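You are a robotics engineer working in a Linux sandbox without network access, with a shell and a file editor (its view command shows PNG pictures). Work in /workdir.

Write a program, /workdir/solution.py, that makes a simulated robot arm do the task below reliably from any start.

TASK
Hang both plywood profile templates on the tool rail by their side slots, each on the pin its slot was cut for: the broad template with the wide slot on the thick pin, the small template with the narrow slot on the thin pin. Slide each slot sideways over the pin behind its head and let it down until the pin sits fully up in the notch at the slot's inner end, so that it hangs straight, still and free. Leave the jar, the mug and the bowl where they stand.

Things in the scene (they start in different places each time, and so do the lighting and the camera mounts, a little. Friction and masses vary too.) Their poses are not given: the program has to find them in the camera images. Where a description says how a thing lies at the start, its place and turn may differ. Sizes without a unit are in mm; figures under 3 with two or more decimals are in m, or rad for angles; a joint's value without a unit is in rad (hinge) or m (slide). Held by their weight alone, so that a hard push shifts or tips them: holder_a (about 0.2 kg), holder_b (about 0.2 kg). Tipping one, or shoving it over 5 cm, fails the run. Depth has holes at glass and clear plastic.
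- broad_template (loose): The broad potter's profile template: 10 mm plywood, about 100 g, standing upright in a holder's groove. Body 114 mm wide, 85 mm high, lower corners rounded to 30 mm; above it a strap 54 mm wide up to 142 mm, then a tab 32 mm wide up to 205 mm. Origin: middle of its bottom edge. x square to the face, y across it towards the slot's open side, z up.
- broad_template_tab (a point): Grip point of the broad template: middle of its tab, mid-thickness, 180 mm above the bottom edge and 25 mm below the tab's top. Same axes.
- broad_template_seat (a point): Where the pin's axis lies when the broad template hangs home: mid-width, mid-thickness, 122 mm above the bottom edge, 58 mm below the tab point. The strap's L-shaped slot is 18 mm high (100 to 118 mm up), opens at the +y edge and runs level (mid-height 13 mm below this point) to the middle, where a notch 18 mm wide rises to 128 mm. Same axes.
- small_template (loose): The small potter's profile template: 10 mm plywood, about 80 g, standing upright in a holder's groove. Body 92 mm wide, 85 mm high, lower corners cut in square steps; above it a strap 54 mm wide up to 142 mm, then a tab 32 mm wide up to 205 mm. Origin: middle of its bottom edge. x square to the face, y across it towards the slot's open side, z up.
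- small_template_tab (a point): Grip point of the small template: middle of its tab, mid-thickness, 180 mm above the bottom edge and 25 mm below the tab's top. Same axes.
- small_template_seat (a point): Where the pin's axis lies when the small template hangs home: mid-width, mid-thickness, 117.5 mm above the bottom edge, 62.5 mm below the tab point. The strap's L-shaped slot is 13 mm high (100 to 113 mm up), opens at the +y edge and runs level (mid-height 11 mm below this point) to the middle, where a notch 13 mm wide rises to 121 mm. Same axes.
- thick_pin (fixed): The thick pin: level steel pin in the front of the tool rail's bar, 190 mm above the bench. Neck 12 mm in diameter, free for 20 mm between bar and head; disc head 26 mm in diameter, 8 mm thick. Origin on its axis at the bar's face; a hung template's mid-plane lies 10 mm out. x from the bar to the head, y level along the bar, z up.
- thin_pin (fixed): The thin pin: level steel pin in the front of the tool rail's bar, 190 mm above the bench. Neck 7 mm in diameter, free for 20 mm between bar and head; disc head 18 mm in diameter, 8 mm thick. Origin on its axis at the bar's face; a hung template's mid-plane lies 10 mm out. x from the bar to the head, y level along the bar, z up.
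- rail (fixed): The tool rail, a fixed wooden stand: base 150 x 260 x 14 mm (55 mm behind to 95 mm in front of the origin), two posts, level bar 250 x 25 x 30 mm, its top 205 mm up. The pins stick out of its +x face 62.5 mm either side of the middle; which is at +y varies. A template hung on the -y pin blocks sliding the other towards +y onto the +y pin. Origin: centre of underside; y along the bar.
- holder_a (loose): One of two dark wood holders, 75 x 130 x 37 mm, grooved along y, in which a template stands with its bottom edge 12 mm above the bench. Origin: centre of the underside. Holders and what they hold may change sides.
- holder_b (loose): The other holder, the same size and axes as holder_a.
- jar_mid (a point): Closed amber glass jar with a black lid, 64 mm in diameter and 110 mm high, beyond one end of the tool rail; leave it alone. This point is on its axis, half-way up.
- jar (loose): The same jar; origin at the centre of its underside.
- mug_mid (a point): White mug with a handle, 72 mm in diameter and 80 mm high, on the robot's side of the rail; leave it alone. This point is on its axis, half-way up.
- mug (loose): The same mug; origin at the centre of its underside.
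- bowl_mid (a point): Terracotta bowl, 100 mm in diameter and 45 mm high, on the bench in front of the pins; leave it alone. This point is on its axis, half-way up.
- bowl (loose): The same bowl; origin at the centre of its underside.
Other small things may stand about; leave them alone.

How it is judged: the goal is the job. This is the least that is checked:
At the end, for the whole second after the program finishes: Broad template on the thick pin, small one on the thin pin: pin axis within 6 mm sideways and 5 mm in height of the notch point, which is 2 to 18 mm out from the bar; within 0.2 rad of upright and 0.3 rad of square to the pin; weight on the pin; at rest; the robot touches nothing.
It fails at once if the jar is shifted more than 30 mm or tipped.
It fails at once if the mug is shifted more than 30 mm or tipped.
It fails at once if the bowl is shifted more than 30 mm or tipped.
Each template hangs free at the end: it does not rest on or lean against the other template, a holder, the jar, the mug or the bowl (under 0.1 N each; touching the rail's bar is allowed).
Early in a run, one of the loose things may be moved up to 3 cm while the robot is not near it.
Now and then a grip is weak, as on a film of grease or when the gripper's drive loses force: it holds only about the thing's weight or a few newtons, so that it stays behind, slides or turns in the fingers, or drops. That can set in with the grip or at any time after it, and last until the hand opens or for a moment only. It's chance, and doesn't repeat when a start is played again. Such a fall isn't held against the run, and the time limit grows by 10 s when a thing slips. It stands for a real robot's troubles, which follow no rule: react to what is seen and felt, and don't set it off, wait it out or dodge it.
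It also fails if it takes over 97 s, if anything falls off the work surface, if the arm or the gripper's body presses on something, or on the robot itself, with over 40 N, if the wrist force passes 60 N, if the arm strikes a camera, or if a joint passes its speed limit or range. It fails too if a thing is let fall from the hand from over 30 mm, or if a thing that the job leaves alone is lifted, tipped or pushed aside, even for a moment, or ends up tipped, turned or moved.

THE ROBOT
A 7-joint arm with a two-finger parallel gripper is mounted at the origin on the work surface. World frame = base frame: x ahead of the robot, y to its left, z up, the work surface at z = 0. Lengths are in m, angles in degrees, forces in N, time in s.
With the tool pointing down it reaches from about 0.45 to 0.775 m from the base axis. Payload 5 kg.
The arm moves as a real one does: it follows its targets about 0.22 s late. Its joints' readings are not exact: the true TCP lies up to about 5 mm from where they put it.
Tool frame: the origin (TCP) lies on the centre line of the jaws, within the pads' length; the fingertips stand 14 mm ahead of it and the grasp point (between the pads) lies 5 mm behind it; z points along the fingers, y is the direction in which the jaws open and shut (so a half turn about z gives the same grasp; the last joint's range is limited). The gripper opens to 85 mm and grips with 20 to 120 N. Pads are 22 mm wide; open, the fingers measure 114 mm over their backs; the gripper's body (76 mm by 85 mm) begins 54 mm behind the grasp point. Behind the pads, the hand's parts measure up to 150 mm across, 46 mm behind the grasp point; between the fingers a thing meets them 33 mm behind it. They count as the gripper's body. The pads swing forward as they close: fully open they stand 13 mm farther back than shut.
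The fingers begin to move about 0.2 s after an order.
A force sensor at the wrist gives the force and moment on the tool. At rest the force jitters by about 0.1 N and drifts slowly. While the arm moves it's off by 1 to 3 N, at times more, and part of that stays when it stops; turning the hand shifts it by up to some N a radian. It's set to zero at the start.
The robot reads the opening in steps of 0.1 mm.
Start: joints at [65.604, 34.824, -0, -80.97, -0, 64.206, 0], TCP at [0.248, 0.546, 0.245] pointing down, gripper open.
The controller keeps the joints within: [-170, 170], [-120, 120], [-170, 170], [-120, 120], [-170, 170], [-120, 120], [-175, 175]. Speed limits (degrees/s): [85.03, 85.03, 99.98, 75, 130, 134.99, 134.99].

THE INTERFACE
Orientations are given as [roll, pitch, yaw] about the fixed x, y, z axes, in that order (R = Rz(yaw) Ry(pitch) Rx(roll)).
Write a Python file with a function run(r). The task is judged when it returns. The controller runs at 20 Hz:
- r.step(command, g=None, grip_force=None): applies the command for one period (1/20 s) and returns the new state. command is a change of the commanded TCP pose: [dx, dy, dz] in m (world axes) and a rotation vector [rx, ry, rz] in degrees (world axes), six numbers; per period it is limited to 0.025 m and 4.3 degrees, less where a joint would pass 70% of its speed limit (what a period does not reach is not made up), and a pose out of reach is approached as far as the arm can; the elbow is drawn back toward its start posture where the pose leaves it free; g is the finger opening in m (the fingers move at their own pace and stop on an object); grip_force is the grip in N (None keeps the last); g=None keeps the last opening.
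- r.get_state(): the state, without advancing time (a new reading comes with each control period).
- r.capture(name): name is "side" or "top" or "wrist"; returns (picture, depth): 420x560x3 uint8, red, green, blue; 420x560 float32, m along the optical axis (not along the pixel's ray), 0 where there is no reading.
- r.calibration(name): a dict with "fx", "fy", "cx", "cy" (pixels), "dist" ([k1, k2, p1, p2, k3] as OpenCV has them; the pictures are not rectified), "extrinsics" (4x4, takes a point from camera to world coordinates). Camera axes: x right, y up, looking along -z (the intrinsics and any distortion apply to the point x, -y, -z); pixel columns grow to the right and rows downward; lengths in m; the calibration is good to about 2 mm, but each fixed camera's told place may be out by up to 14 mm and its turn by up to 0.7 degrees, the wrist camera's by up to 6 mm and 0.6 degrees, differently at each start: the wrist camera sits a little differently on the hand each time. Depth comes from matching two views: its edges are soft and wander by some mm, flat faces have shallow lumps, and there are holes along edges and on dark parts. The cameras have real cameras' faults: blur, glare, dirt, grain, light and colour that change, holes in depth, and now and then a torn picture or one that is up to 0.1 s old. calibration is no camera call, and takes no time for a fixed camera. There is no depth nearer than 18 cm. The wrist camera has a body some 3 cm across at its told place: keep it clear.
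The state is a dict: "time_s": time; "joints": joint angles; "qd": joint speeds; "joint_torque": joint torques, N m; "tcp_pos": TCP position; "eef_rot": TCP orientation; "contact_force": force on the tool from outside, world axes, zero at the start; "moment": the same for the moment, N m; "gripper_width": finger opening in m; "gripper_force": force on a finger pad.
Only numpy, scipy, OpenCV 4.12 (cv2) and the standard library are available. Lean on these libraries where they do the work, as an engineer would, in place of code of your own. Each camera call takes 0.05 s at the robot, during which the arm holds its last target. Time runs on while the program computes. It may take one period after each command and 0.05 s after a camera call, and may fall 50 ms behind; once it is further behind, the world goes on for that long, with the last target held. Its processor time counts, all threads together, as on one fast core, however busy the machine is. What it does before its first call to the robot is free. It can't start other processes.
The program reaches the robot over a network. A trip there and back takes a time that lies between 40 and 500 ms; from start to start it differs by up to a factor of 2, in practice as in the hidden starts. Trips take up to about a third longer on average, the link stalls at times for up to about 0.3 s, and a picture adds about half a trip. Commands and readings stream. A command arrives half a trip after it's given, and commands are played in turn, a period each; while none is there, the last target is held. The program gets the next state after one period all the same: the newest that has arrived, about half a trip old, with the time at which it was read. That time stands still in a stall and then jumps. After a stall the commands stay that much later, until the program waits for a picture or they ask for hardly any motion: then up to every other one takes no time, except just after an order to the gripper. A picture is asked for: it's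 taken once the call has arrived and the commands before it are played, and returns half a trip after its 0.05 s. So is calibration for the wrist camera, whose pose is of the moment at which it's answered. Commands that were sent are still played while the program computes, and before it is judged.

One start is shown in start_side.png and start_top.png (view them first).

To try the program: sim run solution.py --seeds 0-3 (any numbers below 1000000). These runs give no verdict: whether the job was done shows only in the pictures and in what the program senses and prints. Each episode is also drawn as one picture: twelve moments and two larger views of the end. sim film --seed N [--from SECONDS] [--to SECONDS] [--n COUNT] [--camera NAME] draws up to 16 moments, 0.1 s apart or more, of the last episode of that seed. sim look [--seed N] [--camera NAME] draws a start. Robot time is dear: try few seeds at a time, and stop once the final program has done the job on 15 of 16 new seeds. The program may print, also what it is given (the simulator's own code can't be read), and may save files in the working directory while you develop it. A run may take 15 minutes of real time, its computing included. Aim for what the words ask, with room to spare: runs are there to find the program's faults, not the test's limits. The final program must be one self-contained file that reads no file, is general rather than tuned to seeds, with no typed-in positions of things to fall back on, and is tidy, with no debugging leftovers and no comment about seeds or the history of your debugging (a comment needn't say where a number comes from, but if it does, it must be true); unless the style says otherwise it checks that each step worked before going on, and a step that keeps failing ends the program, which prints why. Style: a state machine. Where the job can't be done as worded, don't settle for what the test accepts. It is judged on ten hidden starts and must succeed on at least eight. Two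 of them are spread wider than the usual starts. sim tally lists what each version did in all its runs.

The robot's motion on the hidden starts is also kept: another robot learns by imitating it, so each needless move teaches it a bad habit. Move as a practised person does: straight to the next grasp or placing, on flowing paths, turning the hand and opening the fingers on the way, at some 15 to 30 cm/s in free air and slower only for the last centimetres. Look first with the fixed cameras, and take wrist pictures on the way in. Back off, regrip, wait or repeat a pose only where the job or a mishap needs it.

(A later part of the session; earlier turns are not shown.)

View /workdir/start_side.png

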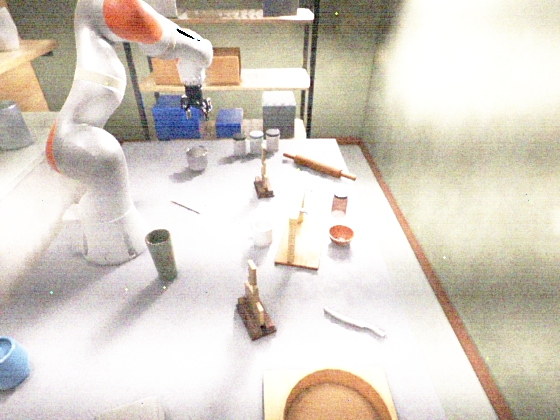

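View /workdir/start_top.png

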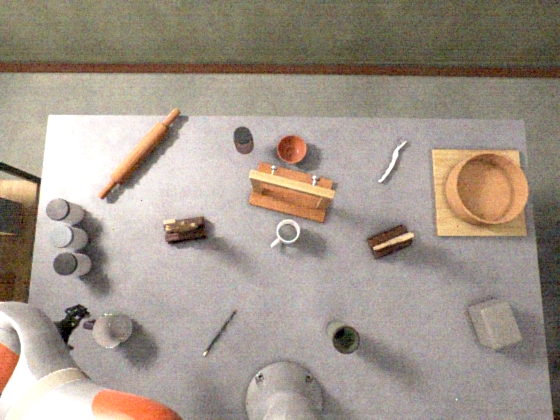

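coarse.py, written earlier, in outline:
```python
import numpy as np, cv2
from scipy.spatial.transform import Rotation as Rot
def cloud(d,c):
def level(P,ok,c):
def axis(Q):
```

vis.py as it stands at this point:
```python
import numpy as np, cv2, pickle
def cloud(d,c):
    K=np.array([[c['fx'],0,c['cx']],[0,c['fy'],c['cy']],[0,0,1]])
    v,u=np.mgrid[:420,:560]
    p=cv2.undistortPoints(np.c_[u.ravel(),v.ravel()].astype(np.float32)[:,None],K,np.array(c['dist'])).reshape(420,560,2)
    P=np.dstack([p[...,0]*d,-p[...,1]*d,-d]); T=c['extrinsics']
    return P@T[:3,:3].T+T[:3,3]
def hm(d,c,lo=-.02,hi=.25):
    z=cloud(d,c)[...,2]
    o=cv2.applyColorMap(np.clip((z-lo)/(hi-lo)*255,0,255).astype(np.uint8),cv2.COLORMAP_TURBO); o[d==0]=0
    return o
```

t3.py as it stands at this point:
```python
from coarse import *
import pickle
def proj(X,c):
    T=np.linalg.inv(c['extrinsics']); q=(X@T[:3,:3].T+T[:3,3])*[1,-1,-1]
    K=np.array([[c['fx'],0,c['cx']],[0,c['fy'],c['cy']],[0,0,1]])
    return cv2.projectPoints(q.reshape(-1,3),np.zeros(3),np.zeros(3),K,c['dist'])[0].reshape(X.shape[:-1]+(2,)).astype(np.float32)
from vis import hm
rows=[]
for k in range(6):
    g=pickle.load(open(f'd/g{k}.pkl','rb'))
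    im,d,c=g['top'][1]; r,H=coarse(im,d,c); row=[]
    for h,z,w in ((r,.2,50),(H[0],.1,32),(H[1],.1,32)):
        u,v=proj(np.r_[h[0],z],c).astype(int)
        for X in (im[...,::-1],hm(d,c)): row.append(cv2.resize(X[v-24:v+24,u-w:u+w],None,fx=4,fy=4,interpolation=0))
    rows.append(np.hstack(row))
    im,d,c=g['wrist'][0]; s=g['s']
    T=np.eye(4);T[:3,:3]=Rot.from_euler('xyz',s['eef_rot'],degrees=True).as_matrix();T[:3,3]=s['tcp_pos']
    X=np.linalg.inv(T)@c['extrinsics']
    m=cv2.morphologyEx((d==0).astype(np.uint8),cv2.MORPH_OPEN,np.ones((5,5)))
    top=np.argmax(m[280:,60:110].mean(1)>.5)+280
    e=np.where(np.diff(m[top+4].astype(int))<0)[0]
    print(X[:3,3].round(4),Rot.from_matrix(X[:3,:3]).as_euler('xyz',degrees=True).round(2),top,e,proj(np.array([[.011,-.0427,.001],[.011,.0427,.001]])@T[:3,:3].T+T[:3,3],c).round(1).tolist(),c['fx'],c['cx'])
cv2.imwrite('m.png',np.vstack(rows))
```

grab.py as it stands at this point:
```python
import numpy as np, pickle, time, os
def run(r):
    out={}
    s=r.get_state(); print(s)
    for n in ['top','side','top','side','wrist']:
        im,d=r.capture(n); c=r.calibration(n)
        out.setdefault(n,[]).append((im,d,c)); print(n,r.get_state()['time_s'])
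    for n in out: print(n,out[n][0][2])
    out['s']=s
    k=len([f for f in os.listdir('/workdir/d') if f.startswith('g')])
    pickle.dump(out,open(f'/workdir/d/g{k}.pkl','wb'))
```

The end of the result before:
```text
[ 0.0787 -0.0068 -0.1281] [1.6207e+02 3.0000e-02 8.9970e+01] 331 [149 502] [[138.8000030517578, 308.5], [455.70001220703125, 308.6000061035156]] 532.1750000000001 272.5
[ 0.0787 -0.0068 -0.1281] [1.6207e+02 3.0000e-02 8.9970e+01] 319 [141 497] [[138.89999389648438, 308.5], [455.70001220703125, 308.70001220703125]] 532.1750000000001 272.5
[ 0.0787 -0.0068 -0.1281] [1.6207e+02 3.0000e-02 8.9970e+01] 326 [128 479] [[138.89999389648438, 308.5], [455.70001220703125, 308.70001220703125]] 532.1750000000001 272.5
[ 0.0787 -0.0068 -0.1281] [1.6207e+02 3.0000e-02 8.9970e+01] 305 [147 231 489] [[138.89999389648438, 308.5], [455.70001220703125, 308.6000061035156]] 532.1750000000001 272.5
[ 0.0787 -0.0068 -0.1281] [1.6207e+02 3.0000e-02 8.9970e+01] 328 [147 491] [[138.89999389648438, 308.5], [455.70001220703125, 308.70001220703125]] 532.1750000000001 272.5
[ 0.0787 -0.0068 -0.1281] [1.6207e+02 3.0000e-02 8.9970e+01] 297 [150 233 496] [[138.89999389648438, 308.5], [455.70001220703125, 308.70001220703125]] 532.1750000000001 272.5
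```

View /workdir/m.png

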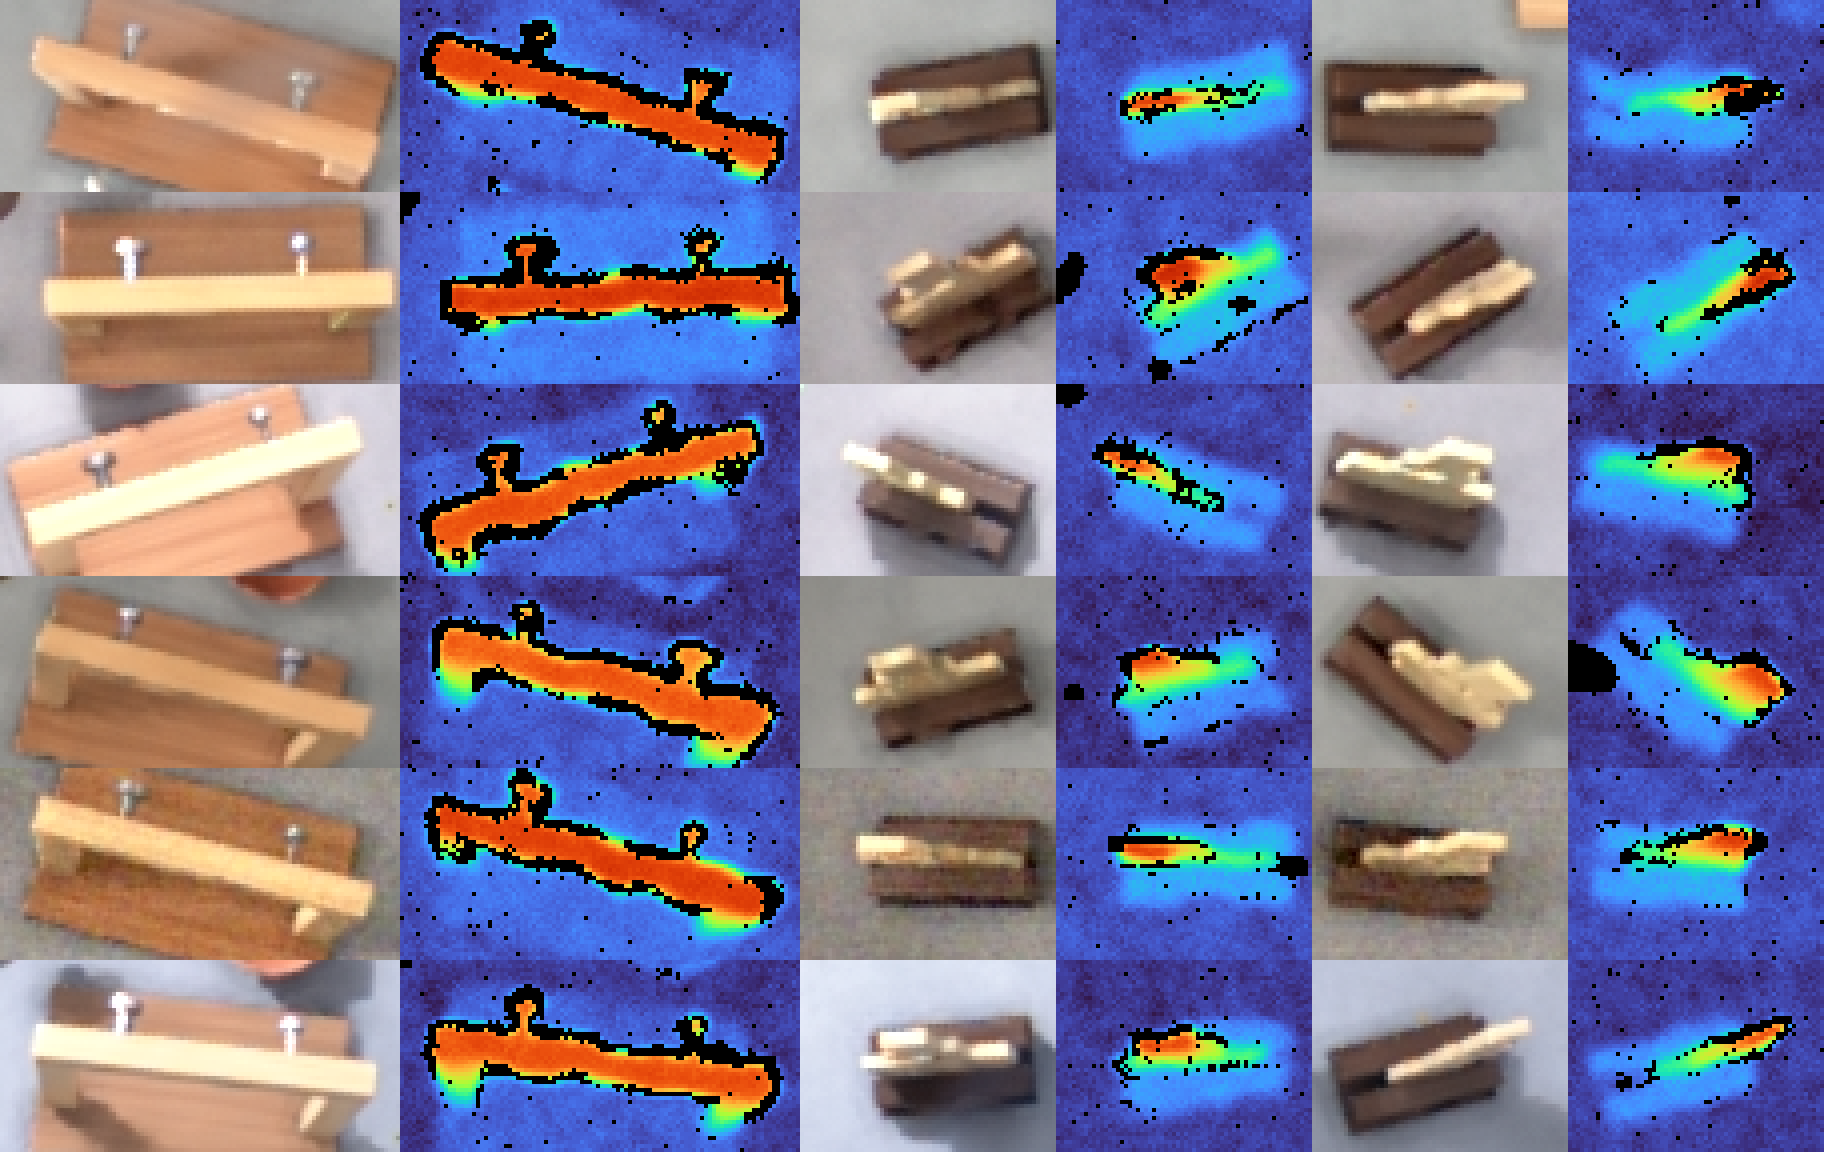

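```bash
cd /workdir; cat > t4.py <<'E'
from coarse import *
import pickle
exec(open('t3.py').read().split('from vis')[0])
def W(h,X):
    c,s=np.cos(h[1]),np.sin(h[1]); return X@np.array([[c,-s,0],[s,c,0],[0,0,1]]).T+np.r_[h[0],0]
def loc(P,h):
    c,s=np.cos(h[1]),np.sin(h[1]); return (P-np.r_[h[0],0])@np.array([[c,-s,0],[s,c,0],[0,0,1]])
truthP=[-1,1,1,-1,1,1]; truthT=[1,1,-1,-1,1,-1]
for k in range(6):
  g=pickle.load(open(f'd/g{k}.pkl','rb'))
  for i in (0,1):
    im,d,c=g['top'][i]; r,H=coarse(im,d,c); P=level(cloud(d,c),d>0,c); o=c['extrinsics'][:3,3]
    U=level(cloud(d*0+1,c),d>0,c) if 0 else None
    P1=cloud(d*0+1,c); P0=cloud(d,c); m=d>0
    A=np.linalg.lstsq(np.c_[P0[m][::50],np.ones(len(P0[m][::50]))],P[m][::50],rcond=None)[0]; P1=P1@A[:3]+A[3]; o=o@A[:3]+A[3]
    def plane(z): return o+(P1-o)*((z-o[2])/(P1[...,2]-o[2]))[...,None]
    L=loc(plane(.195),r); f=[]; f2=[]
    imf=im.astype(float); sat=(imf[...,0]-imf[...,2])/(imf.sum(2)+1)
    for s in (1,-1):
        m=(L[...,0]>.022)&(L[...,0]<.05)&(abs(L[...,1]-s*.0625)<.03)
        f.append(((d[m]==0)|(P[m][:,2]>.08)).sum()); f2.append(np.clip(1-sat[m]/np.percentile(sat[m],60),0,1).sum().round())
    t=[];t2=[]
    for h in H:
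        L=loc(P,h); m=(d>0)&(abs(L[...,0])<.05)&(abs(L[...,1])<.09); Q=L[m]; s=-np.sign(h[0][1])
        a=np.percentile(s*Q[Q[:,2]>.062,1],99)-np.percentile(s*Q[Q[:,2]>.022,1],99); t.append(round(a*1e3))
        t2.append(int(((Q[:,2]>.05)&(Q[:,2]<.11)).sum()))
    print(k,'pin',truthP[k],f,f2,'templ',truthT[k],t,t2)
E
python3 t4.py
```

```text
0 pin -1 [np.int64(48), np.int64(67)] [np.float64(32.0), np.float64(30.0)] templ 1 [-1, -27] [127, 96]
0 pin -1 [np.int64(57), np.int64(73)] [np.float64(29.0), np.float64(30.0)] templ 1 [-1, -24] [148, 119]
1 pin 1 [np.int64(76), np.int64(65)] [np.float64(46.0), np.float64(38.0)] templ 1 [-2, -25] [203, 65]
1 pin 1 [np.int64(96), np.int64(59)] [np.float64(47.0), np.float64(39.0)] templ 1 [-2, -22] [181, 101]
2 pin 1 [np.int64(92), np.int64(48)] [np.float64(35.0), np.float64(26.0)] templ -1 [-37, -2] [87, 202]
2 pin 1 [np.int64(91), np.int64(58)] [np.float64(36.0), np.float64(25.0)] templ -1 [-39, -5] [58, 196]
3 pin -1 [np.int64(69), np.int64(102)] [np.float64(63.0), np.float64(70.0)] templ -1 [-14, -27] [177, 175]
3 pin -1 [np.int64(57), np.int64(104)] [np.float64(65.0), np.float64(73.0)] templ -1 [-15, -26] [186, 165]
4 pin 1 [np.int64(56), np.int64(43)] [np.float64(40.0), np.float64(21.0)] templ 1 [-4, -17] [131, 113]
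4 pin 1 [np.int64(83), np.int64(45)] [np.float64(37.0), np.float64(27.0)] templ 1 [-6, -19] [139, 109]
5 pin 1 [np.int64(83), np.int64(64)] [np.float64(74.0), np.float64(59.0)] templ -1 [-11, -32] [139, 83]
5 pin 1 [np.int64(80), np.int64(63)] [np.float64(83.0), np.float64(57.0)] templ -1 [-14, -36] [132, 102]
```

```bash
cd /workdir; cat > solution.py <<'E'
"""Hang two slotted plywood templates on their pins.

The top camera gives the layout and the order of work. Every fine pose comes from fitting
the known shapes to the wrist camera's depth. The pin and the template in the hand are
measured in one picture, so the errors of the camera mount and of the joints cancel.

Poses are 4x4 matrices, lengths are in m. A template's frame has its origin at the grip
point. The rail's frame has its origin on the bar's face, midway between the pins' axes.
"""
import cv2
import numpy as np
from scipy.ndimage import map_coordinates
from scipy.optimize import least_squares
from scipy.spatial.transform import Rotation

DT = 0.05
FAST, NEAR, SLOW, CREEP = 0.28, 0.16, 0.06, 0.025   # m/s
RADIAL_SPEED = 0.17      # keeps the elbow under its speed limit
TURN_SPEED = 55.0        # degrees/s
REACH = 0.765
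OPEN, GRIP_FORCE = 0.044, 50.0
EMPTY = 0.005            # a narrower opening holds no template
STAND_Z = 0.192          # grip point of a template standing in its holder
LOOK_Z, SIGHT_Z, CARRY_Z = 0.28, 0.30, 0.32
PIN_Z, PIN_Y = 0.19, 0.0625
HANG_X = 0.010
TRIES = 4


class Failure(Exception):
    """The job cannot go on."""


# ---------------------------------------------------------------- geometry

def pose(xyz=(0, 0, 0), rpy=(0, 0, 0)):
    T = np.eye(4)
    T[:3, :3] = Rotation.from_euler("xyz", rpy, degrees=True).as_matrix()
    T[:3, 3] = xyz
    return T


def shift(x=0.0, y=0.0, z=0.0):
    return pose((x, y, z))


def to_world(T, points):
    return np.asarray(points) @ T[:3, :3].T + T[:3, 3]


def to_local(T, points):
    return (np.asarray(points) - T[:3, 3]) @ T[:3, :3]


def yaw_of(T):
    return np.degrees(np.arctan2(T[1, 0], T[0, 0]))


def at_height(T, z):
    return shift(z=z - T[2, 3]) @ T


def within(points, low, high):
    return np.all((points > low) & (points < high), axis=-1)


def thin_out(points, count):
    return points[::max(1, len(points) // count)]


def long_axis_frame(points):
    """Level frame in the middle of a footprint, y along its length; and its size (x, y)."""
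    along = np.linalg.eigh(np.cov(points[:, :2].T))[1][:, 1]
    along = along * np.copysign(1, along[1])
    T = pose(rpy=(0, 0, np.degrees(np.arctan2(-along[0], along[1]))))
    low, high = np.percentile(to_local(T, points)[:, :2], [2, 98], axis=0)
    return T @ shift(*(low + high) / 2), high - low


# The tool on a template's tab: jaws on the faces, camera on the slot's open side.
TAB_GRASP = pose((0, 0, -0.005), (180, 0, 90))


# ---------------------------------------------------------------- shapes

def corner_distance(q):
    """Signed distance to an intersection of slabs, from the distances to each (last axis)."""
    return np.linalg.norm(np.maximum(q, 0), axis=-1) + np.minimum(q.max(axis=-1), 0)


class Kind:
    """A template and the pin it belongs on. Sizes are given in mm, from the bottom edge."""
    CELL = 0.00025

    def __init__(self, name, width, slot, notch_top, neck, head):
        self.name = name
        self.half_width = width / 2000
        self.neck_radius, self.head_radius = neck / 2000, head / 2000
        self.slot_z = (100 + slot / 2 - 180) / 1000
        self.seat_z = (notch_top - neck / 2 - 180) / 1000
        self.entry_y = 0.027 + self.head_radius + 0.006
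        y, z = np.meshgrid(np.arange(-120, 120, 0.25) + 0.125, np.arange(-60, 260, 0.25) + 0.125,
                           indexing="ij")
        half = np.select([z < 0, z < 85, z < 142, z < 205], [0, width / 2, 27, 16], 0)
        cut = (z > 100) & (y > -slot / 2) & (z < np.where(y < slot / 2, notch_top, 100 + slot))
        wood = ((abs(y) < half) & ~cut).astype(np.uint8)
        outside, inside = (cv2.distanceTransform(m, cv2.DIST_L2, cv2.DIST_MASK_PRECISE)
                           for m in (1 - wood, wood))
        self.field = np.where(wood, 0.5 - inside, outside - 0.5) * self.CELL

    def outline_distance(self, y, z):
        cells = [(y + 0.12) / self.CELL - 0.5, (z + 0.24) / self.CELL - 0.5]
        return map_coordinates(self.field, cells, order=1, mode="nearest")

    def distance(self, p):
        return corner_distance(np.c_[abs(p[:, 0]) - 0.005, self.outline_distance(p[:, 1], p[:, 2])])

    def pin_distance(self, p, pin_y):
        radius = np.hypot(p[:, 1] - pin_y, p[:, 2])
        neck = corner_distance(np.c_[abs(p[:, 0] - 0.010) - 0.012, radius - self.neck_radius])
        head = corner_distance(np.c_[abs(p[:, 0] - 0.024) - 0.004, radius - self.head_radius])
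        return np.minimum(neck, head)


BROAD = Kind("broad", 114, 18, 128, 12, 26)
SMALL = Kind("small", 92, 13, 121, 7, 18)


def other(kind):
    return SMALL if kind is BROAD else BROAD


def bar_distance(p):
    return corner_distance(abs(p - (-0.0125, 0, 0)) - (0.0125, 0.125, 0.015))


def fit(points, distance, start, spread, scales=(0.003, 0.001)):
    """Robust fit of a shape. spread is the doubt in start along and about its own axes
    (m, degrees; 0 holds an axis). Returns the pose and the share of points on the shape."""
    spread = np.asarray(spread, float)
    free = spread > 0
    points = to_local(start, thin_out(points, 700))

    def offset(u):
        step = np.zeros(6)
        step[free] = u * spread[free]
        return pose(step[:3], step[3:])

    def residuals(u, scale):
        d = distance(to_local(offset(u), points)) / scale
        return np.r_[np.sign(d) * np.sqrt(np.log1p(d * d) * 200 / len(d)), u]

    u = np.zeros(free.sum())
    for scale in scales:
        u = least_squares(residuals, u, args=(scale,), method="lm", ftol=1e-3, max_nfev=90).x
    return start @ offset(u), np.mean(abs(distance(to_local(offset(u), points))) < 0.0018)


# ---------------------------------------------------------------- perception

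class Camera:
    """Turns depth pictures into points."""

    def __init__(self, calibration, stride):
        c = calibration
        K = np.array([[c["fx"], 0, c["cx"]], [0, c["fy"], c["cy"]], [0, 0, 1]])
        pixels = np.dstack(np.meshgrid(np.arange(0, 560, stride), np.arange(0, 420, stride)))
        xy = cv2.undistortPoints(pixels.reshape(-1, 1, 2).astype(np.float32), K,
                                 np.asarray(c["dist"], float)).reshape(pixels.shape)
        self.rays = np.dstack([xy[..., 0], -xy[..., 1], -np.ones(xy.shape[:2])])
        self.stride = stride

    def grid(self, depth):
        return self.rays * depth[::self.stride, ::self.stride, None]

    def points(self, depth):
        """Camera-frame points, without those smeared across a jump in depth."""
        box = np.ones((3, 3), np.uint8)
        jump = cv2.dilate(depth, box) - cv2.erode(np.where(depth > 0, depth, np.float32(9)), box)
        good = (depth > 0) & (jump < 0.015)
        return self.grid(depth)[good[::self.stride, ::self.stride]]


def levelled(camera_pose, points):
    """The camera's pose, corrected so that the bench it sees is level and at z = 0."""
    bench = to_world(camera_pose, thin_out(points, 8000))
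    bench = bench[within(bench, (0.15, -0.6, -0.04), (0.8, 0.6, 0.04))] - camera_pose[:3, 3]
    if len(bench) < 500:
        return camera_pose
    A = np.c_[bench[:, :2], np.ones(len(bench))]
    plane = np.array([0, 0, np.median(bench[:, 2])])
    for band in (0.015, 0.008, 0.005):
        flat = abs(A @ plane - bench[:, 2]) < band
        plane = np.linalg.lstsq(A[flat], bench[flat, 2], rcond=None)[0]
    T = at_height(camera_pose, -plane[2])
    T[:3, :3] = Rotation.from_rotvec([-plane[1], plane[0], 0]).as_matrix() @ T[:3, :3]
    return T


def blobs(mask, smallest):
    closed = cv2.morphologyEx(mask.astype(np.uint8), cv2.MORPH_CLOSE, np.ones((3, 3), np.uint8))
    _, labels, stats, _ = cv2.connectedComponentsWithStats(closed)
    large = np.flatnonzero(stats[1:, cv2.CC_STAT_AREA] >= smallest) + 1
    return [(labels == i) & mask for i in large]


class Overview:
    """The bench as the top camera sees it, good to a centimetre or two."""

    def __init__(self, camera, told_pose, depth):
        self.seen = depth > 0
        grid = camera.grid(depth)
        self.pose = levelled(told_pose, grid[self.seen])
        self.rays = camera.rays
        self.xyz = to_world(self.pose, grid)
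        radius = np.hypot(self.xyz[..., 0], self.xyz[..., 1])
        self.in_reach = self.seen & (radius > 0.3) & (radius < 0.85) & (self.xyz[..., 0] > 0.2)

    def layer(self, low, high):
        return self.in_reach & (self.xyz[..., 2] > low) & (self.xyz[..., 2] < high)

    def rail(self):
        for blob in blobs(self.layer(0.185, 0.225), 200):
            T, _ = long_axis_frame(self.xyz[blob])
            p = to_local(T, self.xyz[blob])
            T, size = long_axis_frame(self.xyz[blob][abs(p[:, 0] - np.median(p[:, 0])) < 0.016])
            if 0.21 < size[1] < 0.28:
                return T @ shift(0.0125, 0, PIN_Z)
        return None

    def pin_areas(self, rail):
        """Pixels covered by the pin at +y and by the pin at -y."""
        rays = self.rays @ self.pose[:3, :3].T
        p = to_local(rail, self.pose[:3, 3] + rays * (PIN_Z + 0.005 - self.pose[2, 3]) / rays[..., 2:])
        raised = ~self.seen | (self.xyz[..., 2] > 0.08)
        return np.array([np.sum(raised & within(p, (0.010, y - 0.028, -1), (0.040, y + 0.028, 1)))
                         for y in (PIN_Y, -PIN_Y)])

    def holders(self):
        """(template's pose, how far its body stops short of the holder's end) for each."""
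        found = []
        for blob in blobs(self.layer(0.022, 0.23), 150):
            points = self.xyz[blob]
            T, size = long_axis_frame(points)
            if 0.04 < size[0] < 0.11 and 0.10 < size[1] < 0.17 and np.sum(points[:, 2] > 0.14) > 4:
                toward_camera = np.sign(to_local(T, self.pose[:3, 3])[1])
                y = to_local(T, points)[:, 1] * toward_camera
                gap = np.percentile(y, 99) - np.percentile(y[points[:, 2] > 0.062], 99)
                found.append((at_height(T, STAND_Z), gap))
        return found


def find_standing(points, guess):
    """(kind, pose) of the template standing near the guess, or None."""
    p = to_local(guess, points)
    tab = points[within(p, (-0.07, -0.08, -0.045), (0.07, 0.08, 0.032))]
    if len(tab) < 60:
        return None
    centre = np.median(tab, axis=0)
    near = points[(np.hypot(*(points - centre)[:, :2].T) < 0.075)
                  & (points[:, 2] > 0.046) & (points[:, 2] < 0.225)]
    start = pose((centre[0], centre[1], STAND_Z), (0, 0, yaw_of(guess)))
    turns = np.arange(-30, 31, 2)
    sample = to_local(start, thin_out(near, 500))
    counts = [np.sum(abs(to_local(pose(rpy=(0, 0, a)), sample)[:, 0]) < 0.005) for a in turns]
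    start = start @ pose(rpy=(0, 0, turns[np.argmax(counts)]))
    near = near[abs(to_local(start, near)[:, 0]) < 0.018]
    spread = (0.02, 0.02, 0.005, 1, 3, 10)
    T, _ = fit(near, BROAD.distance, start, spread, scales=(0.004,))

    p = to_local(T, near)
    p = p[abs(p[:, 0]) < 0.007]
    body = abs(p[p[:, 2] < -0.092, 1])
    if len(body) < 60:
        return None
    kind = BROAD if np.percentile(body, 98) > 0.0505 else SMALL
    solid = [np.sum(within(p * (1, side, 1), (-1, 0.008, -0.077), (1, 0.024, -0.069))) for side in (1, -1)]
    if solid[0] > 2 * solid[1] + 5:
        T = T @ pose(rpy=(0, 0, 180))
    T, share = fit(near, kind.distance, T, spread, scales=(0.001,))
    return (kind, T) if share > 0.7 else None


def find_held(points, kind, expected):
    """Pose of a template that was last known at expected, and may have slid or turned in
    the plane of its face since. Returns (pose, whether it moved), or None."""
    p = to_local(expected, points)
    keep = within(p, (-0.012, -0.13, -0.15), (0.012, 0.13, 0.0))
    keep[keep] = kind.outline_distance(p[keep, 1], p[keep, 2]) < 0.04
    if keep.sum() < 60:
        return None
    points = points[keep]
    T, share = fit(points, kind.distance, expected, (0.004, 0.004, 0.004, 0, 0, 0))
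    if share > 0.75 and np.linalg.norm(to_local(expected, T[:3, 3])[1:]) < 0.003:
        return T, False

    _, y, z = thin_out(p[keep], 120).T
    turn, slide = np.meshgrid(np.radians(np.arange(-35, 36, 1.0)), np.arange(-0.046, 0.021, 0.002))
    c, s = np.cos(turn)[..., None], np.sin(turn)[..., None]
    misses = abs(kind.outline_distance(c * y + s * z, c * z - s * y - slide[..., None]))
    best = np.argmin(np.minimum(misses, 0.005).mean(axis=-1))
    start = expected @ pose(rpy=(np.degrees(turn.flat[best]), 0, 0)) @ shift(z=slide.flat[best])
    T, share = fit(points, kind.distance, start, (0.004, 0.003, 0.01, 5, 0, 0))
    return (T, True) if share > 0.6 else None


def find_pin(points, guess, pin_y):
    """(kind of the pin at pin_y, the rail's pose), or None."""
    p = to_local(guess, points)
    top = p[within(p, (-0.06, -0.14, 0.010), (0.035, 0.14, 0.022))]
    if len(top) < 300:
        return None
    start = guess @ shift(np.median(top[:, 0]) + 0.0125, 0, np.median(top[:, 2]) - 0.015)
    bar = points[within(to_local(start, points), (-0.035, -0.10, -0.013), (0.010, 0.10, 0.02))]
    if len(bar) < 300:
        return None
    rail, share = fit(bar, bar_distance, start, (0.01, 0, 0.005, 0, 0, 4))

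    p = to_local(rail, points)
    on_pin = within(p, (0.004, pin_y - 0.045, -0.008), (0.031, pin_y + 0.045, 0.016))
    if share < 0.7 or on_pin.sum() < 30:
        return None
    start = rail @ shift(y=np.median(p[on_pin, 1]) - pin_y)
    fits = [(kind, *fit(points[on_pin], lambda q: kind.pin_distance(q, pin_y), start,
                        (0.0003, 0.005, 0.0003, 0, 0, 0), scales=(0.001,)))
            for kind in (BROAD, SMALL)]
    kind, rail, share = max(fits, key=lambda f: f[2])
    return (kind, rail) if share > 0.6 else None


# ---------------------------------------------------------------- motion

class Arm:
    """Smooth tool paths, the gripper and the wrist camera."""

    def __init__(self, robot):
        self.robot = robot
        self.state = robot.get_state()
        self.target = self.tool()
        calibration = robot.calibration("wrist")
        self.camera = Camera(calibration, 2)
        self.mount = np.linalg.inv(self.tool()) @ calibration["extrinsics"]
        self.mount_levelled = False
        self.opening = None

    def tool(self):
        return pose(self.state["tcp_pos"], self.state["eef_rot"])

    def force(self):
        return np.asarray(self.state["contact_force"])

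    def holding(self):
        return self.state["gripper_width"] > EMPTY

    def step(self, T=None):
        T = self.target if T is None else T
        turn = Rotation.from_matrix(T[:3, :3] @ self.target[:3, :3].T).as_rotvec(degrees=True)
        self.state = self.robot.step(np.r_[T[:3, 3] - self.target[:3, 3], turn], self.opening, GRIP_FORCE)
        self.target = T

    def wait(self, done, seconds):
        deadline = self.state["time_s"] + seconds
        while not done() and self.state["time_s"] < deadline:
            self.step()
        return done()

    @staticmethod
    def coordinates(T):
        """Place and angles, unwrapped so that the last joint stays within its range."""
        roll, pitch, yaw = Rotation.from_matrix(T[:3, :3]).as_euler("xyz", degrees=True)
        bearing = np.degrees(np.arctan2(T[1, 3], T[0, 3]))
        return np.r_[T[:3, 3], roll % 360, pitch, bearing + (yaw - bearing + 180) % 360 - 180]

    def move(self, legs, blend=0.4, stop=lambda: False):
        """Follow legs of (pose, speed), with corners and changes of speed rounded over blend
        seconds. Returns False if stop() cut the move short."""
        knots, times = [self.coordinates(self.target)], [0.0]
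        for T, speed in legs:
            knot = self.coordinates(T)
            knot[:2] *= min(1, REACH / np.hypot(*knot[:2]))
            for q in np.linspace(knots[-1], knot, 5)[1:]:
                change = q - knots[-1]
                radial = abs(np.hypot(*q[:2]) - np.hypot(*knots[-1][:2]))
                times.append(times[-1] + max(np.linalg.norm(change[:3]) / speed, radial / RADIAL_SPEED,
                                             np.linalg.norm(change[3:]) / TURN_SPEED, 1e-4))
                knots.append(q)
        n = round(blend / DT)
        ticks = np.arange(2 - n, np.ceil(times[-1] / DT) + n) * DT
        path = [np.convolve(np.interp(ticks, times, column), np.ones(n) / n, "valid")
                for column in np.transpose(knots)]
        for q in np.transpose(path):
            self.step(pose(q[:3], q[3:]))
            if stop():
                return False
        return True

    def settle(self):
        """Wait for the arm to catch up; if it stops short, plan on from where it is."""
        def lag():
            return np.linalg.norm(self.state["tcp_pos"] - self.target[:3, 3])

        if not self.wait(lambda: lag() < 0.0007, 0.9):
            self.wait(lambda: np.max(np.abs(self.state["qd"])) < 0.5, 1.0)
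            if lag() > 0.002:
                self.target = self.tool()

    def look(self):
        """World points from a wrist picture taken at rest."""
        self.settle()
        points = self.camera.points(self.robot.capture("wrist")[1])
        self.state = self.robot.get_state()
        if not self.mount_levelled:
            self.mount = np.linalg.inv(self.tool()) @ levelled(self.tool() @ self.mount, points)
            self.mount_levelled = True
        return to_world(self.tool() @ self.mount, points)

    def look_for(self, find):
        """The result of find(points); a picture that shows nothing is taken once more."""
        return find(self.look()) or find(self.look())

    def close(self):
        self.opening = 0.0
        self.wait(lambda: self.state["gripper_force"] > 0.6 * GRIP_FORCE
                  and self.state["gripper_width"] < 0.012, 1.3)
        return self.holding()

    def open(self):
        self.opening = OPEN
        self.step()
        return self.wait(lambda: self.state["gripper_width"] > 0.018, 2.0)


# ---------------------------------------------------------------- the job

class Job:
    """The state machine: each state does one step, checks it and returns the next state."""

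    def __init__(self, robot):
        self.robot = robot
        self.arm = Arm(robot)
        calibration = robot.calibration("top")
        self.top, self.top_pose = Camera(calibration, 1), np.asarray(calibration["extrinsics"])
        self.rail = None
        self.todo = []           # kinds still to hang, the one for the +y pin first
        self.places = {}         # kind -> where that template stands
        self.held = None         # the template's pose in the tool frame
        self.slipped = False
        self.jaw_offset = 0.0    # how far beside the jaws' middle the camera sees a held template
        self.setbacks = {}

    def run(self):
        state = self.survey
        while state:
            state = state()

    @property
    def kind(self):
        return self.todo[0]

    @property
    def pin_y(self):
        return PIN_Y if len(self.todo) == 2 else -PIN_Y

    def report(self, text):
        print(f"{self.arm.state['time_s']:5.1f} s  {text}")

    def setback(self, reason, next_state):
        """Count a failed step; go on with next_state unless it keeps failing."""
        self.report(reason)
        key = (len(self.todo), reason)
        self.setbacks[key] = self.setbacks.get(key, 0) + 1
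        if self.setbacks[key] >= TRIES:
            raise Failure(f"{reason} ({TRIES} times)")
        return next_state

    def overview(self):
        return Overview(self.top, self.top_pose, self.robot.capture("top")[1])

    def hanging(self, x, y, z):
        """Tool pose that holds the template upright and square, x out from the bar, with the
        pin's axis at (y, z) of the template."""
        return self.rail @ shift(x, self.pin_y - y, -z) @ np.linalg.inv(self.held)

    def sight_pose(self):
        return self.hanging(0.07, self.kind.entry_y, PIN_Z - SIGHT_Z)

    def pin_in(self, template):
        """The pin's axis as (y, z) of a template at this pose."""
        return to_local(template, to_world(self.rail, (HANG_X, self.pin_y, 0)))[1:]

    def round_the_rail(self, place):
        """Tool poses that take a held template from above place round the end of the bar."""
        x, y, _ = to_local(self.rail, place[:3, 3])
        end = np.copysign(0.215, y)
        corners = [(x, end)] if abs(y) < abs(end) and x < 0.05 else []
        if x < 0.065:
            corners.append((0.065, end))
        return [at_height(self.rail @ shift(*c) @ TAB_GRASP, CARRY_Z) for c in corners]

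    def guard(self, limit):
        """A test for move(): the template is gone, or something pushes on it."""
        rest = self.arm.force()
        return lambda: not self.arm.holding() or np.linalg.norm(self.arm.force() - rest) > limit

    def measure_held(self, points):
        """Update the template's pose in the hand from a picture taken close to the rail."""
        p = to_local(self.rail, points)
        close = within(p, (-0.04, -0.2, -0.16), (0.04, 0.2, 0.1))
        p, points = p[close], points[close]
        clear = np.minimum(bar_distance(p), self.kind.pin_distance(p, self.pin_y)) > 0.003
        return self.update_held(points[clear & (p[:, 0] > 0.002) & (p[:, 0] < 0.018)])

    def update_held(self, points):
        found = find_held(points, self.kind, self.arm.tool() @ self.held)
        if found:
            self.held = np.linalg.inv(self.arm.tool()) @ found[0]
            self.slipped |= found[1]
        return found

    # ---- states

    def survey(self):
        """Find the rail and the templates, and tell which is which."""
        areas = np.zeros(2)
        for _ in range(TRIES):
            view = self.overview()
            rail, holders = view.rail(), view.holders()
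            if rail is None or len(holders) != 2:
                continue
            self.rail = rail
            areas += view.pin_areas(rail)
            first = BROAD if areas[0] > areas[1] else SMALL
            self.todo = [first, other(first)]
            holders.sort(key=lambda h: h[1])
            self.places = {BROAD: holders[0][0], SMALL: holders[1][0]}
            if abs(areas[0] - areas[1]) > 25:
                break
        if not self.todo:
            raise Failure("the top camera does not show the rail and two templates")
        self.report(f"the {self.kind.name} template goes first")
        return self.inspect

    def inspect(self):
        """Go to the template and measure it from a little to one side, where its face shows."""
        arm, place = self.arm, self.places[self.kind]
        side = np.copysign(0.055, to_local(place, arm.target[:3, 3])[0])
        view = at_height(place @ shift(side, -0.01) @ TAB_GRASP, LOOK_Z)
        start, end = arm.coordinates(arm.target), arm.coordinates(view)
        legs = []
        if np.hypot(*(end - start)[:2]) > 0.15:
            middle = (start + end) / 2
            middle[:2] *= max(1, 0.46 / np.hypot(*middle[:2]))
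            middle[2] = max(start[2], 0.29)
            legs.append((pose(middle[:3], middle[3:]), FAST))
        if arm.opening:
            risen = at_height(arm.target, max(arm.target[2, 3], CARRY_Z))
            legs = [(risen, NEAR)] + [(at_height(T, CARRY_Z), v) for T, v in legs]
        arm.opening = OPEN
        arm.move(legs + [(view, FAST)])

        found = arm.look_for(lambda points: find_standing(points, place))
        if not found:
            return self.setback("no template stands where it was expected", self.search)
        kind, self.places[self.kind] = found
        if kind is not self.kind:
            if len(self.todo) == 1:
                raise Failure("the template that is left is not the expected one")
            self.places = {BROAD: self.places[SMALL], SMALL: self.places[BROAD]}
            return self.setback("this is the other template", self.inspect)
        return self.grasp

    def grasp(self):
        """Take the tab."""
        arm, seen = self.arm, self.places[self.kind]
        foot = to_world(seen, (0, 0, -0.15))
        upright = pose(seen[:3, 3], (0, 0, yaw_of(seen)))
        upright = upright @ shift(to_local(upright, foot)[0])
        tool = upright @ shift(-self.jaw_offset) @ TAB_GRASP
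        above = shift(z=0.058) @ tool
        rest = arm.force()
        arrived = arm.move([(above, NEAR), (shift(z=0.015) @ tool, NEAR), (tool, 0.1)], blend=0.3,
                           stop=lambda: np.linalg.norm(arm.force() - rest) > 10)
        if not (arrived and arm.close()):
            arm.open()
            return self.setback("the tab was missed", self.inspect)
        self.held = np.linalg.inv(tool) @ upright
        self.grasp_pose, self.slipped, self.rest_force = tool, False, rest
        return self.carry

    def carry(self):
        """Lift the template out of its groove and bring it in front of its pin."""
        arm = self.arm
        legs = [(shift(z=0.03) @ arm.target, 0.12), (at_height(arm.target, CARRY_Z), FAST)]
        legs += [(T, FAST) for T in self.round_the_rail(self.places[self.kind]) + [self.sight_pose()]]
        if not arm.move(legs, stop=lambda: not arm.holding()):
            return self.lost
        return self.sight

    def sight(self):
        """Measure the pin and the template in the hand in one picture."""
        arm = self.arm
        points = arm.look()
        if not arm.holding():
            return self.lost
        beside = abs(to_local(arm.tool(), points)[:, 1]) > 0.013
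        pin = find_pin(points[beside], self.rail, self.pin_y)
        if not pin:
            return self.setback("the pin does not show", self.sight)
        pin_kind, self.rail = pin
        if not self.update_held(points):
            return self.setback("the template does not show in the hand", self.sight)
        self.jaw_offset = self.held[1, 3]
        if pin_kind is not self.kind:
            if len(self.todo) == 1:
                raise Failure("the pin that is left is not the expected one")
            return self.setback("this is the other pin", self.put_back)
        return self.thread

    def thread(self):
        """Bring the template behind the pin's head, slide the slot over the neck, let it down."""
        arm, kind = self.arm, self.kind
        guard = self.guard(7)
        legs = [(self.hanging(0.048, kind.entry_y, kind.slot_z - 0.003), NEAR),
                (self.hanging(0.022, kind.entry_y, kind.slot_z), 0.1),
                (self.hanging(HANG_X, kind.entry_y, kind.slot_z), SLOW)]
        if self.slipped:
            # A grip that has given way may do so again: look once more at the slot's mouth.
            if not (arm.move(legs, blend=0.25, stop=guard) and self.measure_held(arm.look())):
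                return self.setback("the way to the pin was blocked", self.back_out)
            legs = [(self.hanging(HANG_X, kind.entry_y, kind.slot_z), SLOW)]
        legs += [(self.hanging(HANG_X, 0.005, kind.slot_z), SLOW),
                 (self.hanging(HANG_X, 0, kind.slot_z), CREEP),
                 (self.hanging(HANG_X, 0, kind.seat_z + 0.0003), CREEP)]
        if not arm.move(legs, blend=0.25, stop=guard):
            return self.setback("the slot caught on the pin", self.back_out)
        return self.check_seat

    def check_seat(self):
        """Before letting go, see that the pin is up in the notch."""
        if not self.arm.look_for(self.measure_held):
            return self.setback("the template does not show at the pin", self.back_out)
        y, z = self.pin_in(self.arm.tool() @ self.held)
        self.report(f"pin {1000 * y:.1f} mm beside and {1000 * (self.kind.seat_z - z):.1f} mm under the seat")
        if abs(y) > 0.004 or abs(z - self.kind.seat_z) > 0.004:
            return self.setback("the pin is not in the notch", self.back_out)
        return self.release

    def release(self):
        """Let go, and see that the template stays on the pin."""
        arm, kind = self.arm, self.kind
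        if not arm.open():
            return self.setback("the fingers do not open", self.release)
        if not arm.look_for(self.measure_held):
            return self.setback("the template did not stay on the pin", self.search)
        self.report(f"the {kind.name} template hangs")
        self.todo.pop(0)
        return self.inspect if self.todo else self.withdraw

    def withdraw(self):
        """Lift the hand clear of the tab."""
        self.arm.move([(at_height(self.arm.target, CARRY_Z), NEAR)])
        self.arm.settle()
        self.report("done")
        return None

    def back_out(self):
        raise Failure("back out")

    def put_back(self):
        raise Failure("put back")

    def lost(self):
        self.arm.open()
        return self.setback("the template slipped out of the fingers", self.inspect)

    def search(self):
        raise Failure("search")


def run(r):
    try:
        Job(r).run()
    except Failure as failure:
        print(f"Stopped: {failure}")
E
cat > devtail.py <<'E'

# ======== development harness ========
import pickle as _pk, os as _os, time as _tm, traceback as _tb
class _Rec:
    def __init__(s,r): s.r=r; s.steps=[]; s.shots=[]; s.cal={}; s.tag=''
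    def step(s,c,g=None,f=None):
        x=s.r.step(c,g,f); s.steps.append((np.array(c),g,x,s.tag)); return x
    def get_state(s): return s.r.get_state()
    def calibration(s,n): s.cal[n]=s.r.calibration(n); return s.cal[n]
    def capture(s,n):
        o=s.r.capture(n); s.shots.append((n,s.tag,o[0],o[1],s.r.get_state())); return o
def run(r):
    R=_Rec(r); job=Job(R); st=job.survey; trace=[]; ok=False
    if '_hook' in globals(): _hook(job,R)
    try:
        while st:
            R.tag=st.__name__; trace.append((R.tag,job.arm.state['time_s'],None if job.rail is None else job.rail.copy(),job.held,job.todo[0].name if job.todo else None,{k.name:v for k,v in job.places.items()},job.arm.mount,len(R.shots)))
            st=st()
            if R.tag in('sight','check_seat','release') and job.held is not None:
                E=TAB_GRASP@job.held; print('   ',R.tag,'held',(E[:3,3]*1e3).round(1),Rotation.from_matrix(E[:3,:3]).as_euler('xyz',degrees=True).round(1),'F',job.arm.force().round(1),'slip',job.slipped)
        ok=True
    except Failure as f: print('Stopped:',f)
    except Exception: print(_tb.format_exc())
    print('   ',' '.join(f'{t[0]}@{t[1]:.1f}' for t in trace))
    R.tag='audit'
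    try:
        if ok:
            a=job.arm; rail=job.rail; K={k.name:k for k in (BROAD,SMALL)}; second=K[trace[-2][4]]
            for y,k in((-PIN_Y,second),(PIN_Y,other(second))):
                a.move([(at_height(rail@shift(0.075,y-0.01)@TAB_GRASP,0.34),FAST)])
                for i in range(2):
                    P=a.look(); T0=rail@shift(HANG_X,y,-k.seat_z); p=to_local(rail,P)
                    rl,_=fit(P[within(p,(-.035,-.14,-.013),(.003,.14,.02))|within(p,(.019,y-.02,-.01),(.031,y+.02,.016))],lambda q:np.minimum(bar_distance(q),k.pin_distance(q,y)),rail,(.005,.005,.005,0,0,2))
                    p=to_local(rl,P); m=within(p,(.0015,y-.06,-.12),(.0195,y+.06,.1))
                    T,sh=fit(P[m],k.distance,T0,(.01,.01,.01,5,5,5)); E=np.linalg.inv(rl@shift(0,y))@T@shift(z=k.seat_z)
                    print('    AUDIT',k.name,(E[:3,3]*1e3).round(1),Rotation.from_matrix(E[:3,:3]).as_euler('xyz',degrees=True).round(2),round(sh,2))
        else:
            R.capture('top'); R.capture('wrist')
    except Exception: print(_tb.format_exc())
    n='/workdir/d/r%03d.pkl'%len([f for f in _os.listdir('/workdir/d') if f.startswith('r')])
    _pk.dump(dict(steps=R.steps,shots=R.shots,cal=R.cal,trace=trace),open(n,'wb')); print('   ',n)
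E
cat > mk.sh <<'E'
cat solution.py $1 devtail.py > dev.py
E
cat > t5.py <<'E'
from solution import *
import pickle,time
for k in range(6):
    g=pickle.load(open(f'd/g{k}.pkl','rb'))
    for im,d,c in g['top']:
        t=time.time();cam=Camera(c,1);t1=time.time(); v=Overview(cam,c['extrinsics'],d); r=v.rail(); 
        print(r[:3,3].round(3),round(yaw_of(r),1),v.pin_areas(r),[(h[:2,3].round(3),round(yaw_of(h)),round(float(gp),3)) for h,gp in v.holders()],round(t1-t,2),round(time.time()-t1,2))
g=pickle.load(open('d/e0.pkl','rb')); cam=Camera(g['cw'],2)
def s(T): return (T[:3,3]*1e3).round(1),Rotation.from_matrix(T[:3,:3]).as_euler('xyz',degrees=True).round(2)
for n,im,d,c,x in g['shots']:
    t=time.time();P=to_world(c['extrinsics'],cam.points(d)); tool=pose(x['tcp_pos'],x['eef_rot'])
    if n in 'abc':
        h=g['H'][0]; f=find_standing(P,pose((*h[0],STAND_Z),(0,0,np.degrees(h[1])))); print(n,f and (f[0].name,s(f[1])),time.time()-t)
    if n in 'ghi':
        h=g['rail']; f=find_pin(P[abs(to_local(tool,P)[:,1])>.013],pose((*h[0],PIN_Z),(0,0,np.degrees(h[1])))@shift(.0125),PIN_Y if n!='i' else -PIN_Y); print(n,f and (f[0].name,s(f[1])),time.time()-t)
    if n in 'efghi':
        f=find_held(P,SMALL,tool@np.linalg.inv(TAB_GRASP)); print(n,f and (f[1],s(TAB_GRASP@np.linalg.inv(tool)@f[0])),time.time()-t)
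E
OMP_NUM_THREADS=1 python3 t5.py
```

```text
[0.542 0.067 0.19 ] -16.8 [47 66] [(array([ 0.472, -0.409]), -11, 0.027), (array([0.394, 0.376]), 13, 0.001), (array([0.243, 0.558]), 3, 0.001)] 0.03 0.13
[0.544 0.067 0.19 ] -17.2 [54 71] [(array([ 0.473, -0.407]), -9, 0.024), (array([0.394, 0.377]), 15, 0.001)] 0.02 0.09
[0.542 0.015 0.19 ] 3.3 [76 60] [(array([0.502, 0.366]), 33, 0.002), (array([ 0.484, -0.278]), 38, 0.026)] 0.03 0.09
[0.543 0.019 0.19 ] 2.8 [94 54] [(array([0.502, 0.369]), 35, 0.002), (array([ 0.484, -0.276]), 39, 0.022)] 0.03 0.1
[ 0.6   -0.025  0.19 ] 15.4 [92 48] [(array([ 0.532, -0.322]), -19, 0.002), (array([0.537, 0.33 ]), -14, 0.038)] 0.03 0.08
[ 0.599 -0.027  0.19 ] 16.0 [90 55] [(array([0.535, 0.33 ]), -14, 0.039), (array([ 0.528, -0.319]), -19, 0.005)] 0.03 0.08
[ 0.629 -0.112  0.19 ] -15.3 [65 99] [(array([0.518, 0.251]), 23, 0.014), (array([ 0.408, -0.376]), -47, 0.027), (array([0.237, 0.556]), 3, -0.0)] 0.03 0.09
[ 0.629 -0.111  0.19 ] -15.2 [ 56 101] [(array([0.519, 0.253]), 24, 0.015), (array([ 0.407, -0.374]), -46, 0.027), (array([0.236, 0.559]), 4, -0.0)] 0.03 0.09
Traceback (most recent call last):
  File "/workdir/t5.py", line 7, in <module>
    print(r[:3,3].round(3),round(yaw_of(r),1),v.pin_areas(r),[(h[:2,3].round(3),round(yaw_of(h)),round(float(gp),3)) for h,gp in v.holders()],round(t1-t,2),round(time.time()-t1,2))
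          ~^^^^^^
TypeError: 'NoneType' object is not subscriptable
```

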